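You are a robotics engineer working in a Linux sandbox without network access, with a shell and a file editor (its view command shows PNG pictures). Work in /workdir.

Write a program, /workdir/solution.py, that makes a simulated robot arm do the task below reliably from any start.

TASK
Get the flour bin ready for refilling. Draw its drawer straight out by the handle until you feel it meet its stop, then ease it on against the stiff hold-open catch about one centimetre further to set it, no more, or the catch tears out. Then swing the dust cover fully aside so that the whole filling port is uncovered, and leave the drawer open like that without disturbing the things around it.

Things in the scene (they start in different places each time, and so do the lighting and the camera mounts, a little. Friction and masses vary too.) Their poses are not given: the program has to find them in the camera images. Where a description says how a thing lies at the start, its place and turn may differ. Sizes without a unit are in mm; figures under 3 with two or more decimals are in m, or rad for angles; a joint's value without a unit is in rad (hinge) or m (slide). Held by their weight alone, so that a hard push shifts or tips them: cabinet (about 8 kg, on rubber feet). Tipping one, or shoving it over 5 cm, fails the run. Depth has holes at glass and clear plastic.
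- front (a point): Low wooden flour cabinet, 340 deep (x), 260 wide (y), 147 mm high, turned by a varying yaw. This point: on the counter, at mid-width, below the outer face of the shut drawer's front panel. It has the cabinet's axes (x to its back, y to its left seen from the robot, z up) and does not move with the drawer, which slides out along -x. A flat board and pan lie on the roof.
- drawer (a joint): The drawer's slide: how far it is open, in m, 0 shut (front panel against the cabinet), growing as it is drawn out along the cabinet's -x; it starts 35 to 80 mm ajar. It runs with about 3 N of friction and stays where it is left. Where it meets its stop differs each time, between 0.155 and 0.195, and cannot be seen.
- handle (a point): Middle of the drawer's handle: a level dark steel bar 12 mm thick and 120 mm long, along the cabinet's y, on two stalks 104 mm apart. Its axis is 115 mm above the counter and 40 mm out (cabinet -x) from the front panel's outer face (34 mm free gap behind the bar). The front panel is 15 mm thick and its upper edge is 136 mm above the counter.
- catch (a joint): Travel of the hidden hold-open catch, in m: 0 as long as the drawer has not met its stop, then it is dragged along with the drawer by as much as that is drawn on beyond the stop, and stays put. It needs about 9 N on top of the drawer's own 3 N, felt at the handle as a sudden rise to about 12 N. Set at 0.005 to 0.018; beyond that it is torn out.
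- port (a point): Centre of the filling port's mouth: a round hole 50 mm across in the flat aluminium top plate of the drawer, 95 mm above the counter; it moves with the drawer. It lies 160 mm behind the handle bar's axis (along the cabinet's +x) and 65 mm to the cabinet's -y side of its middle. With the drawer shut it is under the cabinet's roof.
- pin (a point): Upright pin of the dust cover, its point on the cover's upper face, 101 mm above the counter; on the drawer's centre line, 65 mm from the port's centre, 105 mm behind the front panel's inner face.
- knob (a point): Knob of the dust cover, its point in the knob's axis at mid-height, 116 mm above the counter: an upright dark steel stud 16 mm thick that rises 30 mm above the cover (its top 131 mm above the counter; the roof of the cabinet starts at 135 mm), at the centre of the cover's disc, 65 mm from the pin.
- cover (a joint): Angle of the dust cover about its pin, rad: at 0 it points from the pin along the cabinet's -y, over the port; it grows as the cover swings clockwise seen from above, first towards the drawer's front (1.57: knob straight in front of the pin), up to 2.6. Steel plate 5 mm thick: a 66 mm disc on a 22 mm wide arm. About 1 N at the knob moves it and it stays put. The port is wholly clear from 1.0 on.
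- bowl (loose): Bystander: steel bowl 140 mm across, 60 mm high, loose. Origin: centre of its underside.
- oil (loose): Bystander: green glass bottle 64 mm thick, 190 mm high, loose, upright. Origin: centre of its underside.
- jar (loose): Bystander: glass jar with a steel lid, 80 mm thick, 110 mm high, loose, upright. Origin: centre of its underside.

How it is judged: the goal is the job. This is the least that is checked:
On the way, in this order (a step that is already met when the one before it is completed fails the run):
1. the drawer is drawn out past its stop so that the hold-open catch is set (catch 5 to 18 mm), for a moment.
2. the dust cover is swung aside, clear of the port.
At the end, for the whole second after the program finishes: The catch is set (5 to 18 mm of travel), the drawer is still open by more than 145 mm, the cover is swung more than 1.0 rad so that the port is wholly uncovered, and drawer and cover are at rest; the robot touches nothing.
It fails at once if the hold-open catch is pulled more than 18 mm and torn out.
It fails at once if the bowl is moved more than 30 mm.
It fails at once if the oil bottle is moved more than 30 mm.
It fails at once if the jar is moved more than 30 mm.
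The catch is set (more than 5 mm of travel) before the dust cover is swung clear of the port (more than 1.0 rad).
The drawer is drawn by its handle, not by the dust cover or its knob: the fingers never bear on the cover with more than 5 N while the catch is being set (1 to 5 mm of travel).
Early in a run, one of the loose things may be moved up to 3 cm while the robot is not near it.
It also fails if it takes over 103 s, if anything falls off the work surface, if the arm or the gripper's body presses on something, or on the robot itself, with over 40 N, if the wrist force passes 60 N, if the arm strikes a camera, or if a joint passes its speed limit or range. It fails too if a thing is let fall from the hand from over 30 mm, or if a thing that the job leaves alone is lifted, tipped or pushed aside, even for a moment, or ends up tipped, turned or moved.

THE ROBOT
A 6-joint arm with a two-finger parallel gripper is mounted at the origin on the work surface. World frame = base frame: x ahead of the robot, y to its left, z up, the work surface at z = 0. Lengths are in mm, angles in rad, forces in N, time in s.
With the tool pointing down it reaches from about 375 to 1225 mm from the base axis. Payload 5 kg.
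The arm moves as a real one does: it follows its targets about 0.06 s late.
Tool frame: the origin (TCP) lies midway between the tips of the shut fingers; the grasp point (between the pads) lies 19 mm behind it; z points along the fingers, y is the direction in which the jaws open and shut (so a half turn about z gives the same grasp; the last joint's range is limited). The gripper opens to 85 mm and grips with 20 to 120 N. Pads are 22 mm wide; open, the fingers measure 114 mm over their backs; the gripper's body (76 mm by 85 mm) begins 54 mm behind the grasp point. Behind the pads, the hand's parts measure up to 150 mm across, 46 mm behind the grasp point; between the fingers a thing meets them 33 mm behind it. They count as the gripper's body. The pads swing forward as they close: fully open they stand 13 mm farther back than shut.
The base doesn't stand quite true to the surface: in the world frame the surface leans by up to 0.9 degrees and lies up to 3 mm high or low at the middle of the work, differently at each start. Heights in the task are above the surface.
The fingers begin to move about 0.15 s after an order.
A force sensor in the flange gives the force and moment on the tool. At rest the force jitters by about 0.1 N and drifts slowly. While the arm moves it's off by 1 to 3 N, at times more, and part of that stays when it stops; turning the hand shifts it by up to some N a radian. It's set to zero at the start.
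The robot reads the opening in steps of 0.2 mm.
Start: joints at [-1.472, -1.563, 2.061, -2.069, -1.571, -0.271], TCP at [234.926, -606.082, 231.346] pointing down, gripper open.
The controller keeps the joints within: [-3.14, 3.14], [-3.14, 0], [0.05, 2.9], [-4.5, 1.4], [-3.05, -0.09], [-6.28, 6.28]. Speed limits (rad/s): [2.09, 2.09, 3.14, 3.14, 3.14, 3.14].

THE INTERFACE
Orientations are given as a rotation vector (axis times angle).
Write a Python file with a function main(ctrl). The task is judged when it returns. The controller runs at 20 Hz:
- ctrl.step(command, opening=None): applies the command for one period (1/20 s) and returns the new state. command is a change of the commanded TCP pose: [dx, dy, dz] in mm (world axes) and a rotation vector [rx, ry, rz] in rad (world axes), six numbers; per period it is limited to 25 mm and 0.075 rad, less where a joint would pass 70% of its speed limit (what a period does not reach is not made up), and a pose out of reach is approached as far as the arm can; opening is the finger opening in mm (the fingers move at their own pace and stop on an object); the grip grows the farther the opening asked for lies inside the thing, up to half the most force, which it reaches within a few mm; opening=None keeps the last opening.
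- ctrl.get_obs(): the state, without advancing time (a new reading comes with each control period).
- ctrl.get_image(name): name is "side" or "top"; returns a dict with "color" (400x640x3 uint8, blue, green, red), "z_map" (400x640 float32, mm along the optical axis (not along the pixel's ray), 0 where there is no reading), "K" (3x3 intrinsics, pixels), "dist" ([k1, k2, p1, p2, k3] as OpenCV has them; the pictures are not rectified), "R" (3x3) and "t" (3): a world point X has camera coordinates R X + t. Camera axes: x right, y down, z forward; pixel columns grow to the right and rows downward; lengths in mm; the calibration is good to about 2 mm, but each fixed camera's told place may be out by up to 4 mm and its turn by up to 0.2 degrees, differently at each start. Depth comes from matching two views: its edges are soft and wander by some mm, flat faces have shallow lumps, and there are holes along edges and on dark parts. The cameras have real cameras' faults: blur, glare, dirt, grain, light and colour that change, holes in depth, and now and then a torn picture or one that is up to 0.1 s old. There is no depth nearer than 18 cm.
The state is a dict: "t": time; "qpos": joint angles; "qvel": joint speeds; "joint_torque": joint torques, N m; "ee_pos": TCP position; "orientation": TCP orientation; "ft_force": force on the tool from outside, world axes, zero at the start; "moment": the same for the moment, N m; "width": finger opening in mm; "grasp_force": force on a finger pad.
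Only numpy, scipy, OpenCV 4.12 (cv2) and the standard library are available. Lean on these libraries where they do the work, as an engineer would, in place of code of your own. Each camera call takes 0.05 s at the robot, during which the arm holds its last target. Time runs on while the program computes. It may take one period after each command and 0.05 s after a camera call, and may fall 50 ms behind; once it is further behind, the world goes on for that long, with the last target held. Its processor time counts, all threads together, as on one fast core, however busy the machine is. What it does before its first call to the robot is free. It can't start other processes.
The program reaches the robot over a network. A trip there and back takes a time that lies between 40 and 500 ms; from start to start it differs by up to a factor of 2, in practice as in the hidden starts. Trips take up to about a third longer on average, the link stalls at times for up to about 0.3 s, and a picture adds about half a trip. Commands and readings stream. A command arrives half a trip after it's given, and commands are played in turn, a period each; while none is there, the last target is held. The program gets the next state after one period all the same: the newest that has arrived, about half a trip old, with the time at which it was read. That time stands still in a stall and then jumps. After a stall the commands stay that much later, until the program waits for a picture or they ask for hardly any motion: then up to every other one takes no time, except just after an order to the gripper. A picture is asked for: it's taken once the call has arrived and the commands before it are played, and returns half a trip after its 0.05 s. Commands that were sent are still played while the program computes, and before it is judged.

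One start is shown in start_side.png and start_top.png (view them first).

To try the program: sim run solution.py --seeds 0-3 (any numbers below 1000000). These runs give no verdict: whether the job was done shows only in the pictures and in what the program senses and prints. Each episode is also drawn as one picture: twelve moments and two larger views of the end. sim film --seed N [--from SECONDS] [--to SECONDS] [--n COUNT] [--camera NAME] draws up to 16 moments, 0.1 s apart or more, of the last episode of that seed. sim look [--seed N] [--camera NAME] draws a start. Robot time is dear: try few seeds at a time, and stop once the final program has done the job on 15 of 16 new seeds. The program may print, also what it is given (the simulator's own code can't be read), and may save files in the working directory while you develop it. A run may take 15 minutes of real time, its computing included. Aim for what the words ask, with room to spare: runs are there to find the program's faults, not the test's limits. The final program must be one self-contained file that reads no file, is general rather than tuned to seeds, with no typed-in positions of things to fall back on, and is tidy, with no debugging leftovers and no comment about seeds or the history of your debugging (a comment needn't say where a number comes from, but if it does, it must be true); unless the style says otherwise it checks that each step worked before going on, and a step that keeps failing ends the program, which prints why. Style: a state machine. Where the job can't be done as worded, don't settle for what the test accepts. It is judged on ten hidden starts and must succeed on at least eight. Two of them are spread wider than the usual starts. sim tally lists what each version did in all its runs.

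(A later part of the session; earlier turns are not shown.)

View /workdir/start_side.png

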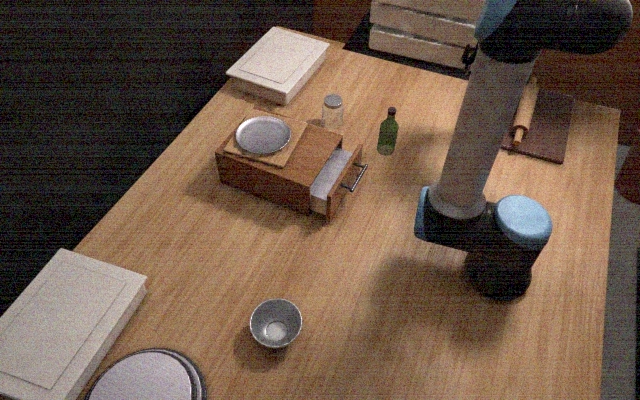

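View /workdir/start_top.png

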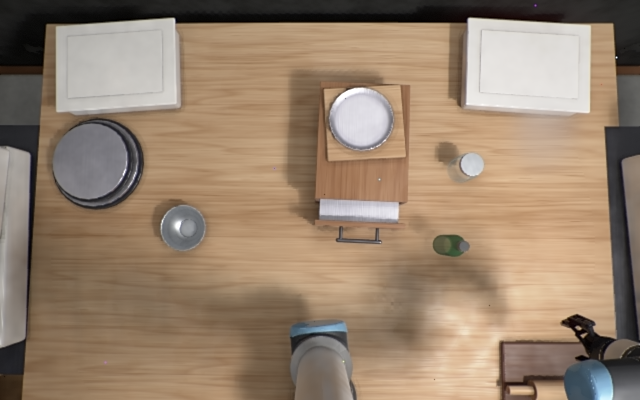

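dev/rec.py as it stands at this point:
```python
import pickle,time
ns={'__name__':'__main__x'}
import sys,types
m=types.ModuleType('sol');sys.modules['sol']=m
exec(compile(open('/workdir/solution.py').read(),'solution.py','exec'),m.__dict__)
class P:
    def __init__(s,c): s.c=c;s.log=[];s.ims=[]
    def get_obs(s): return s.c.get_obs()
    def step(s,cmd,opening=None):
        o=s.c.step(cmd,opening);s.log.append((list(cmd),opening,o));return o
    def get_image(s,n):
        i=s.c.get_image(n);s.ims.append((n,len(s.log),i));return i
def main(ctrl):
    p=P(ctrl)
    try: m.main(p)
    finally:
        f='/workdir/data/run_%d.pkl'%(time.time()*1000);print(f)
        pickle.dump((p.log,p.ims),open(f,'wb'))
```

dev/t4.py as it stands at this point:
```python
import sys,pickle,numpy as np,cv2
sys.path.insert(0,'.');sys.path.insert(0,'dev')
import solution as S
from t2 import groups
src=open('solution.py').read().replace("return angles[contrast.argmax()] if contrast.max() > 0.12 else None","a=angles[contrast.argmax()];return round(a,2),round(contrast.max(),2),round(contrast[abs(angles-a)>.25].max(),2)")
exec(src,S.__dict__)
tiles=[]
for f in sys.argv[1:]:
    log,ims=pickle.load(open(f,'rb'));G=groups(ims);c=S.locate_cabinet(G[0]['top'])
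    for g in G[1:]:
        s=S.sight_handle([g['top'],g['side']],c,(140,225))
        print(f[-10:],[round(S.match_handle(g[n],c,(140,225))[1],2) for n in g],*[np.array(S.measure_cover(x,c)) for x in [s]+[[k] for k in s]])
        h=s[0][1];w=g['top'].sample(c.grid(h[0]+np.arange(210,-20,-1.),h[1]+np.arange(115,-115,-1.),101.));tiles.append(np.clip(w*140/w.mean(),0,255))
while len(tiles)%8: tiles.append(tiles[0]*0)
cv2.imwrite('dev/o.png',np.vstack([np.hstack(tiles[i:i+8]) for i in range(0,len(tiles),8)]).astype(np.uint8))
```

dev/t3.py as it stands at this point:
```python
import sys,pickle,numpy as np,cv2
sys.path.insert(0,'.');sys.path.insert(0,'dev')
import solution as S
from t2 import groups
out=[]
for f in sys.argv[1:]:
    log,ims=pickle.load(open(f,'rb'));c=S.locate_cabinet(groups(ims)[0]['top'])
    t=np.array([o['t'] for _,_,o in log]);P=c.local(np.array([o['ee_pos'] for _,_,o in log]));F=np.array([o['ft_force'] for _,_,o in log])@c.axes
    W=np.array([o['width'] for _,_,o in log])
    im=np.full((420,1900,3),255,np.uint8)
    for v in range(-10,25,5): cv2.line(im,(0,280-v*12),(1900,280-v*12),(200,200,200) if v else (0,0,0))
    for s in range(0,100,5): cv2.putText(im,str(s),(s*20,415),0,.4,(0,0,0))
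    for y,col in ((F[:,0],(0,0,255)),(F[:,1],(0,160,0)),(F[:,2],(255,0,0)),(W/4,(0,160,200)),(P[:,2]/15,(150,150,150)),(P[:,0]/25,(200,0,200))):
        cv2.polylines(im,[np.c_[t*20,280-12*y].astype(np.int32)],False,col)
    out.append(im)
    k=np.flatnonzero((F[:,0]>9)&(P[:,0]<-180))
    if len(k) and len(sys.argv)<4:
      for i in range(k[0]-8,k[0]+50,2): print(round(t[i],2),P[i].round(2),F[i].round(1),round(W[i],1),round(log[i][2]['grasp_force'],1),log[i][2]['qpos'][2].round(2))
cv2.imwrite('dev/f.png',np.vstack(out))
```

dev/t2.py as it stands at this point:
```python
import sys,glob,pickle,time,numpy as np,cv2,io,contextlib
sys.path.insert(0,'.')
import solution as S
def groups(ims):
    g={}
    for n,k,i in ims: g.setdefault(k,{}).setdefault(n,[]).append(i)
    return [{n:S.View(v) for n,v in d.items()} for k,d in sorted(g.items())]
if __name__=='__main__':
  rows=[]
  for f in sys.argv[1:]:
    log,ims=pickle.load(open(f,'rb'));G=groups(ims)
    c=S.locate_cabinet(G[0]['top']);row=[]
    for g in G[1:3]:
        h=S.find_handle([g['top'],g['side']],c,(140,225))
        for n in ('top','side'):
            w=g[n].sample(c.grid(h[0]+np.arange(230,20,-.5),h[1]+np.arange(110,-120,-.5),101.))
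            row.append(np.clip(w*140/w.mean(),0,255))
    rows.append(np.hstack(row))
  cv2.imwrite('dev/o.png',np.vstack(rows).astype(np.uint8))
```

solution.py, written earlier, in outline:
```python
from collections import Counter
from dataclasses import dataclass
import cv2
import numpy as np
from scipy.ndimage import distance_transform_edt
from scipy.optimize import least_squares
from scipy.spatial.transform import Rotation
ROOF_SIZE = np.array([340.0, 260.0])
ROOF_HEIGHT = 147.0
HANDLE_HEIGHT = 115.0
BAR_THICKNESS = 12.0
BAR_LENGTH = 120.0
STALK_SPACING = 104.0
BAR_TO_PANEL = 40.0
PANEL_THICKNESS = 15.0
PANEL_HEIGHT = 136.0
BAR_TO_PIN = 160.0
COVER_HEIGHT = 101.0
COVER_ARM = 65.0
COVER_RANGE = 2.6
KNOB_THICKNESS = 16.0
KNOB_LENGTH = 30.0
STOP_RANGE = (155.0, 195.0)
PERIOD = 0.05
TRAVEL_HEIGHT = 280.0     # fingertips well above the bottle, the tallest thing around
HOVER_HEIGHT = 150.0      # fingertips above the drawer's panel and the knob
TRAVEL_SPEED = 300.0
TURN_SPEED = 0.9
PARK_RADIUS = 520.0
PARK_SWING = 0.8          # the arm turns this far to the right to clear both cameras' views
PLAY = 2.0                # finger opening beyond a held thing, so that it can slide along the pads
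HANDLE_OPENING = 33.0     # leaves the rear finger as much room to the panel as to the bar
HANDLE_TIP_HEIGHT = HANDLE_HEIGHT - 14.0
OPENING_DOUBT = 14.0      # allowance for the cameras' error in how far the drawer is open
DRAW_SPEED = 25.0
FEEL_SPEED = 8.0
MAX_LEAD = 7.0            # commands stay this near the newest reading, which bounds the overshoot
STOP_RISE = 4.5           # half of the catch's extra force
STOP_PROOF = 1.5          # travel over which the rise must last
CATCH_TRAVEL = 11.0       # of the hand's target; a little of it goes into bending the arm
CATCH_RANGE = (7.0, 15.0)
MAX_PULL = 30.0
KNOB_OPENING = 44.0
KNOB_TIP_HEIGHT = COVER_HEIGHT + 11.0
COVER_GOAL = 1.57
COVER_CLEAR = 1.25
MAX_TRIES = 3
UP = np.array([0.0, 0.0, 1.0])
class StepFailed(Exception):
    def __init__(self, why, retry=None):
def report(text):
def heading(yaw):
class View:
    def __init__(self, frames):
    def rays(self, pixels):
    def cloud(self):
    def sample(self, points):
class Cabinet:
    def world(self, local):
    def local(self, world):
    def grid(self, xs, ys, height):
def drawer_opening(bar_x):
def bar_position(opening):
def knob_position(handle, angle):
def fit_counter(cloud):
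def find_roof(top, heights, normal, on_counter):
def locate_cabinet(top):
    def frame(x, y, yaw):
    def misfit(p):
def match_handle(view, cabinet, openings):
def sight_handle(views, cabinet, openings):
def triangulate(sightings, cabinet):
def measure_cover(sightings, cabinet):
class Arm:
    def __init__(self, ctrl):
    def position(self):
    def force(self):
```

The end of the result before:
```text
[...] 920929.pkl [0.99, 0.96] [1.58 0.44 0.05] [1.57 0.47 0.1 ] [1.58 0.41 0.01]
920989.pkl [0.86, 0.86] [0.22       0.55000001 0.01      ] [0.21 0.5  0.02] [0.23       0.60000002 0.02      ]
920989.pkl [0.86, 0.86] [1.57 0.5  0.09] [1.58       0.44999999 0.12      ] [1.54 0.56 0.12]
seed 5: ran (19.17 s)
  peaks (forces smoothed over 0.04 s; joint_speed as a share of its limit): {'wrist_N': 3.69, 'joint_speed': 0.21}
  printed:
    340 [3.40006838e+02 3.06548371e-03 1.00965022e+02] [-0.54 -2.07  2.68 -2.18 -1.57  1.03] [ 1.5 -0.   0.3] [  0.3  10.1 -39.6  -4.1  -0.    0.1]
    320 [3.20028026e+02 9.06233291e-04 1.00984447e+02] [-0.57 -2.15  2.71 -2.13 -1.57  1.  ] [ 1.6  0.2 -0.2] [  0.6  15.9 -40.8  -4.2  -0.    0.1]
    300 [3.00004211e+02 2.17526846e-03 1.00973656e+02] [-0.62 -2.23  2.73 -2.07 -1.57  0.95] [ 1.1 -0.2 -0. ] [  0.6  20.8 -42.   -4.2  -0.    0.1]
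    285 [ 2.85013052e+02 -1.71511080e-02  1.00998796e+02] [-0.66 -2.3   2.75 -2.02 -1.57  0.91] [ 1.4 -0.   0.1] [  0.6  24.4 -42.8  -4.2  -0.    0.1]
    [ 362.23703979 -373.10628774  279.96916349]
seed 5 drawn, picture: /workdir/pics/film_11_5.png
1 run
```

```bash
cd /workdir; mkdir -p old; mv data/run* old/; sim run dev/rec.py --seeds 0-3; python3 dev/t4.py data/run*; python3 dev/t3.py data/run*
```

View /workdir/dev/o.png

View /workdir/dev/f.png

```text
seed 0: ran (61.21 s, 0.14 s of it while the program computed)
  peaks (forces smoothed over 0.04 s; joint_speed as a share of its limit): {'wrist_N': 15.62, 'joint_speed': 0.42}
  printed:
      0.0 s  find_cabinet
             handle at [485.  60. 115.] from 2 view(s), yaw -0.08 rad, drawer 75 mm ajar
      0.0 s  take_handle
     16.2 s  draw_to_stop
             stop felt 188.6 mm open
     26.8 s  set_catch
             catch dragged 10.6 mm, drawer 198.2 mm open
     34.4 s  find_knob
             drawer seen 197.1 mm open, cover at 0.15 rad
     34.4 s  take_knob
     46.9 s  swing_cover
     57.1 s  check_port
             drawer seen 197.1 mm open, cover at 1.59 rad
    Done: the catch is set and the port is uncovered.
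    /workdir/data/run_1799215139797.pkl
seed 1: ran (51.86 s, 0.22 s of it while the program computed)
  peaks (forces smoothed over 0.04 s; joint_speed as a share of its limit): {'wrist_N': 15.05, 'joint_speed': 0.42}
  printed:
      0.0 s  find_cabinet
             handle at [581. -49. 116.] from 2 view(s), yaw 0.15 rad, drawer 51 mm ajar
      0.0 s  take_handle
     13.8 s  draw_to_stop
             stop felt 163.9 mm open
     21.3 s  set_catch
             catch dragged 10.5 mm, drawer 173.5 mm open
     27.8 s  find_knob
             drawer seen 174.5 mm open, cover at 0.21 rad
     27.8 s  take_knob
     38.6 s  swing_cover
     48.5 s  check_port
             drawer seen 174.5 mm open, cover at 1.67 rad
    Done: the catch is set and the port is uncovered.
    /workdir/data/run_1799215134015.pkl
seed 2: ran (56.27 s, 0.3 s of it while the program computed)
  peaks (forces smoothed over 0.04 s; joint_speed as a share of its limit): {'wrist_N': 14.47, 'joint_speed': 0.4}
  printed:
      0.0 s  find_cabinet
             handle at [482. -97. 113.] from 2 view(s), yaw 0.06 rad, drawer 62 mm ajar
      0.0 s  take_handle
     14.2 s  draw_to_stop
             stop felt 182.8 mm open
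     24.2 s  set_catch
             catch dragged 10.5 mm, drawer 192.2 mm open
     30.9 s  find_knob
             drawer seen 184.2 mm open, cover at 0.04 rad
     30.9 s  take_knob
     42.4 s  swing_cover
     52.6 s  check_port
             drawer seen 184.2 mm open, cover at 1.55 rad
    Done: the catch is set and the port is uncovered.
    /workdir/data/run_1799215133737.pkl
seed 3: ran (57.69 s, 0.17 s of it while the program computed)
  peaks (forces smoothed over 0.04 s; joint_speed as a share of its limit): {'wrist_N': 15.12, 'joint_speed': 0.42}
  printed:
      0.0 s  find_cabinet
             handle at [537.  12. 114.] from 2 view(s), yaw 0.22 rad, drawer 52 mm ajar
      0.0 s  take_handle
     16.1 s  draw_to_stop
             stop felt 158.0 mm open
     24.0 s  set_catch
             catch dragged 10.6 mm, drawer 167.7 mm open
     30.8 s  find_knob
             drawer seen 167.2 mm open, cover at 0.13 rad
     30.8 s  take_knob
     43.2 s  swing_cover
     53.5 s  check_port
             drawer seen 167.2 mm open, cover at 1.53 rad
    Done: the catch is set and the port is uncovered.
    /workdir/data/run_1799215134771.pkl
seed 0 drawn, picture: /workdir/pics/film_15_0.png
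seed 1 drawn, picture: /workdir/pics/film_15_1.png
seed 2 drawn, picture: /workdir/pics/film_15_2.png
seed 3 drawn, picture: /workdir/pics/film_15_3.png
4 run
133737.pkl [0.79, 0.78] [0.04       0.44999999 0.        ] [0.05       0.47999999 0.        ] [0.03       0.41999999 0.        ]
133737.pkl [0.79, 0.78] [1.57 0.47 0.19] [1.54       0.50999999 0.36000001] [1.64       0.5        0.23999999]
134015.pkl [0.98, 0.96] [0.22 0.41 0.02] [0.19 0.41 0.02] [0.23       0.41999999 0.03      ]
134015.pkl [0.98, 0.96] [1.66 0.41 0.09] [1.65       0.40000001 0.14      ] [1.69       0.43000001 0.22      ]
134771.pkl [0.92, 0.95] [0.13       0.54000002 0.03      ] [0.11       0.50999999 0.01      ] [0.17       0.57999998 0.06      ]
134771.pkl [0.92, 0.95] [1.53       0.54000002 0.17      ] [1.52       0.46000001 0.14      ] [1.59       0.63999999 0.34999999]
139797.pkl [0.98, 0.93] [0.14       0.47999999 0.        ] [0.13 0.44 0.  ] [0.18       0.52999997 0.01      ]
139797.pkl [0.98, 0.93] [1.59       0.50999999 0.23      ] [1.59       0.47999999 0.44999999] [1.6        0.54000002 0.23      ]
```

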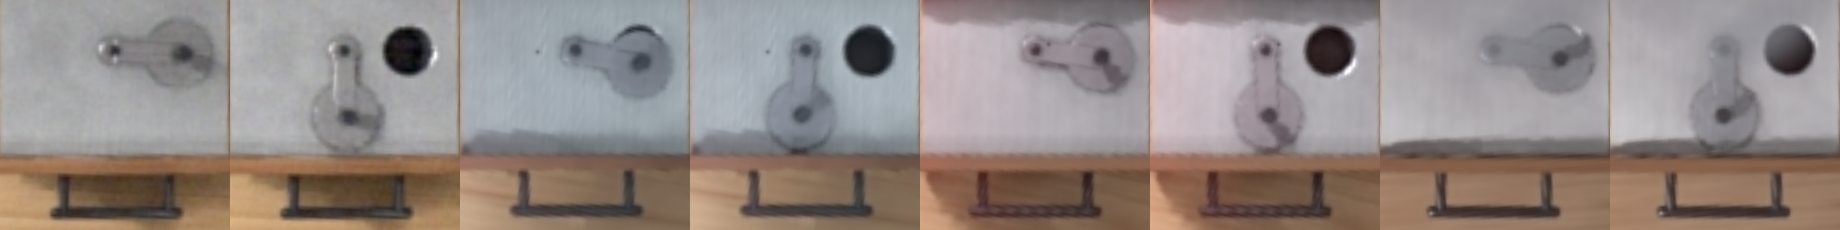

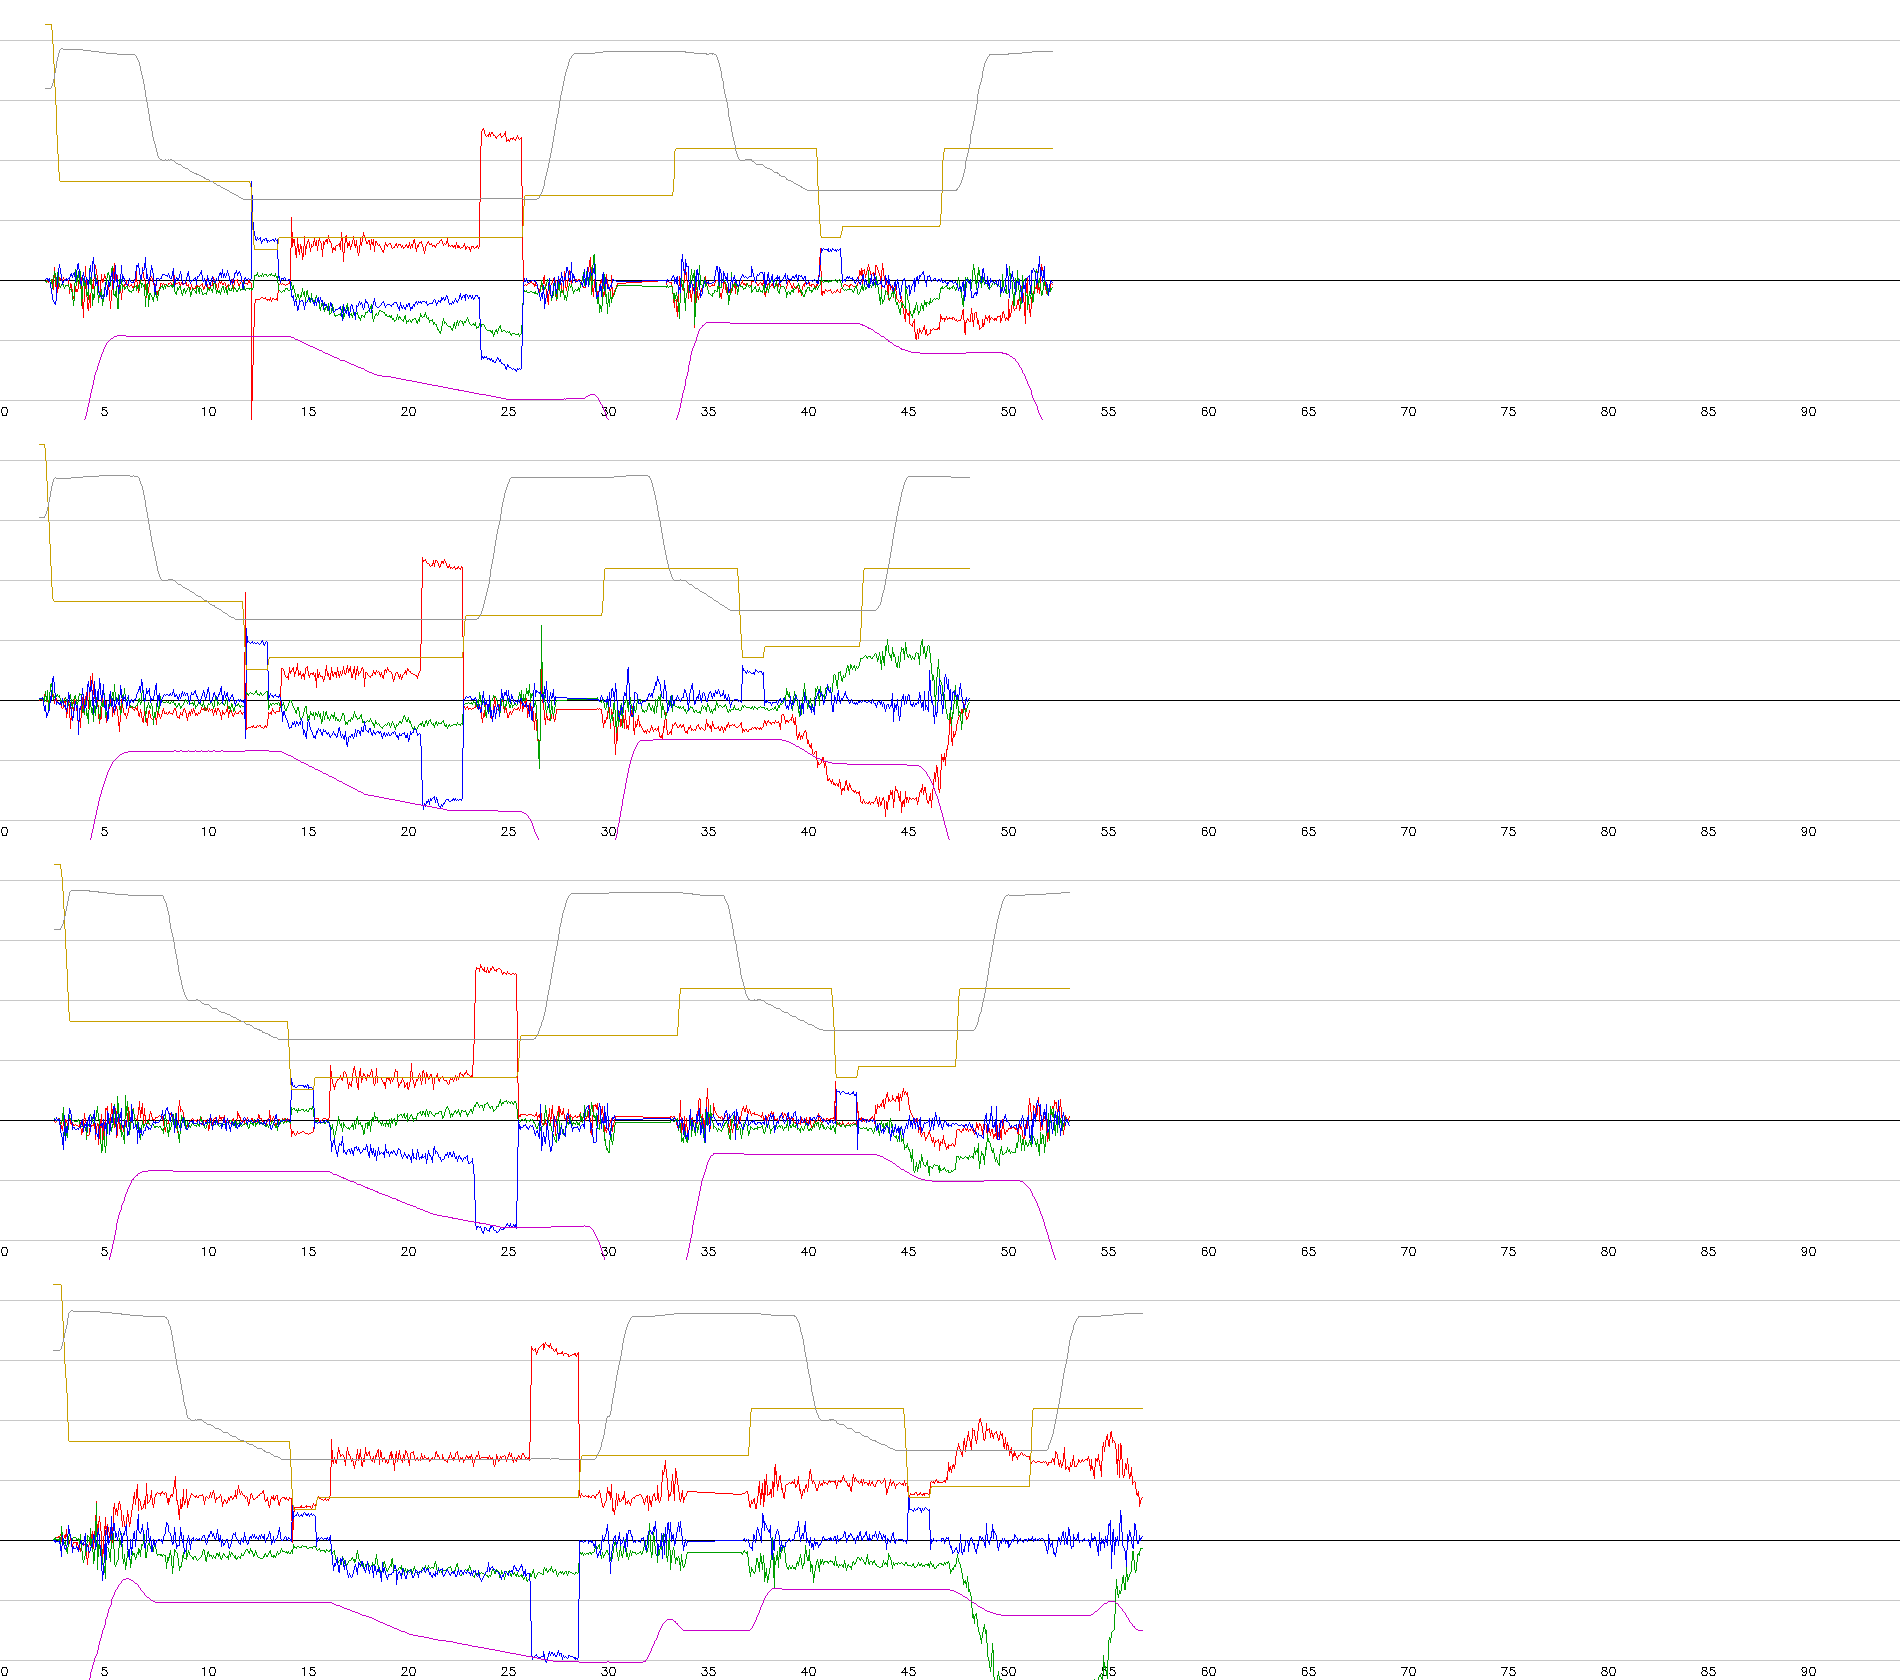

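```bash
cd /workdir; cat > dev/t5.py <<'E'
import sys,pickle,numpy as np,cv2
sys.path.insert(0,'.');sys.path.insert(0,'dev')
import solution as S
from t2 import groups
np.set_printoptions(suppress=True,precision=2)
for f in sys.argv[1:]:
    log,ims=pickle.load(open(f,'rb'));G=groups(ims);c=S.locate_cabinet(G[0]['top'])
    P=c.local(np.array([o['ee_pos'] for _,_,o in log]));F=np.array([o['ft_force'] for _,_,o in log])@c.axes;W=np.array([o['width'] for _,_,o in log])
    k=(P[:,2]<103);x=P[k,0].min()+1.5
    print(f,'vision-hand',[(S.match_handle(G[1][n],c,(140,225))[0][:2]-[x,0]) for n in ('top','side')])
    if '3737' in f or '4015' in f:
        for i in [np.flatnonzero(W<32)[0], np.flatnonzero(k&(W>15)&(P[:,0]<x+3))[0]]:
            for j in range(i-3,i+6): print('  ',round(log[j][2]['t'],2),P[j],F[j],round(W[j],1),round(log[j][2]['grasp_force'],1))
        rows=[]
        for g in G[:2]:
            rows.append(np.hstack([g[n].sample(c.grid(np.arange(380,-280,-1.),np.arange(200,-200,-1.),147.)) for n in g]))
        if '3737' in f: cv2.imwrite('dev/o.png',np.clip(np.hstack(rows)*1.3,0,255).astype(np.uint8))
E
python3 dev/t5.py data/run* old/run*; sim film --seed 2 --from 9 --to 14 --n 4
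```

View /workdir/dev/o.png

```text
data/run_1799215133737.pkl vision-hand [array([ 6.31, -4.  ]), array([ 9.31, -3.  ])]
   12.42 [-117.46   -4.28  101.  ] [-0.12 -0.68  0.11] 32.9 0.0
   12.46 [-117.46   -4.29  101.  ] [ 0.07 -0.77  0.05] 32.9 0.0
   12.48 [-117.46   -4.28  101.  ] [-0.17 -0.73  0.08] 32.9 0.0
   12.56 [-117.46   -4.3   101.  ] [-0.31 -0.68  0.11] 30.6 0.0
   12.59 [-117.48   -4.3   101.  ] [-16.81  -0.84   8.17] 25.9 7.6
   12.68 [-117.58   -4.28  100.96] [-5.52 -0.66  3.74] 13.5 2.3
   12.72 [-117.36   -4.31  101.1 ] [-2.27  0.41  4.02] 10.1 47.8
   12.78 [-117.4   -4.3  101.1] [-1.59  0.4   3.33] 10.1 49.9
   12.82 [-117.39   -4.3   101.1 ] [-1.64  0.37  3.3 ] 10.1 49.9
   26.02 [-248.25   -4.54  101.33] [11.83 -4.56 -7.49] 14.0 6.0
   26.07 [-248.24   -4.54  101.34] [11.88 -4.43 -7.35] 14.0 6.0
   26.1 [-248.26   -4.54  101.33] [ 3.9  -3.12 -3.69] 14.6 2.2
   26.15 [-248.63   -4.37  101.11] [-0.46 -0.73 -0.47] 21.2 0.0
   26.23 [-248.75   -4.3   101.01] [-0.46 -0.93  0.13] 27.9 0.0
   26.27 [-248.75   -4.28  101.01] [-0.38 -0.92 -0.11] 28.1 0.0
   26.33 [-248.76   -4.29  101.01] [-0.46 -0.88  0.11] 28.1 0.0
   26.37 [-248.76   -4.3   101.01] [-0.39 -1.05 -0.23] 28.1 0.0
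   26.37 [-248.76   -4.3   101.01] [-0.39 -1.05 -0.23] 28.1 0.0
data/run_1799215134015.pkl vision-hand [array([-1.47, -2.  ]), array([-0.47, -7.  ])]
   12.03 [-106.27   -3.34  101.01] [-0.88 -0.6   0.03] 32.9 0.0
   12.07 [-106.28   -3.35  101.01] [-1.11 -0.48 -0.14] 32.9 0.0
   12.13 [-106.27   -3.35  101.01] [-1.22 -0.52 -0.07] 32.9 0.0
   12.18 [-106.28   -3.35  101.01] [-1.06 -0.54 -0.19] 28.3 0.0
   12.22 [-106.28   -3.35  101.01] [-1.03 -0.61  0.03] 22.1 0.0
   12.28 [-106.17   -3.34  101.05] [ 8.93  0.79 -3.24] 13.5 3.7
   12.33 [-106.12   -3.43  101.19] [-2.48  0.54  5.94] 10.1 49.1
   12.38 [-106.12   -3.42  101.21] [-2.35  0.5   4.79] 10.1 49.9
   12.42 [-106.1    -3.42  101.24] [-2.31  0.37  4.84] 10.1 49.9
   23.0 [-229.45   -3.43  101.19] [10.89 -2.1  -8.3 ] 14.0 5.9
   23.08 [-229.45   -3.44  101.19] [11.1  -1.96 -8.34] 14.0 5.9
   23.13 [-229.46   -3.43  101.18] [11.03 -2.04 -8.17] 14.0 5.9
   23.18 [-229.63   -3.42  101.13] [-0.51 -0.31  0.05] 17.6 0.0
   23.23 [-229.88   -3.36  101.01] [-0.52 -0.34  0.08] 24.8 0.0
   23.27 [-229.91   -3.35  101.01] [-0.78 -0.32  0.11] 27.9 0.0
   23.33 [-229.91   -3.35  101.01] [-0.65 -0.25  0.26] 28.1 0.0
   23.38 [-229.91   -3.35  101.01] [-0.54 -0.25  0.25] 28.1 0.0
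   23.43 [-229.91   -3.35  101.01] [-0.79 -0.21  0.2 ] 28.1 0.0
data/run_1799215134771.pkl vision-hand [array([ 0.62, -1.  ]), array([0.62, 1.  ])]
data/run_1799215139797.pkl vision-hand [array([ 3.17, -1.  ]), array([-1.83, -1.  ])]
old/run_1799214920929.pkl vision-hand [array([-0.48,  1.  ]), array([-0.48,  3.  ])]
old/run_1799214920989.pkl vision-hand [array([-0.98,  1.  ]), array([1.02, 3.  ])]
picture: /workdir/pics/part_0_2.png
```

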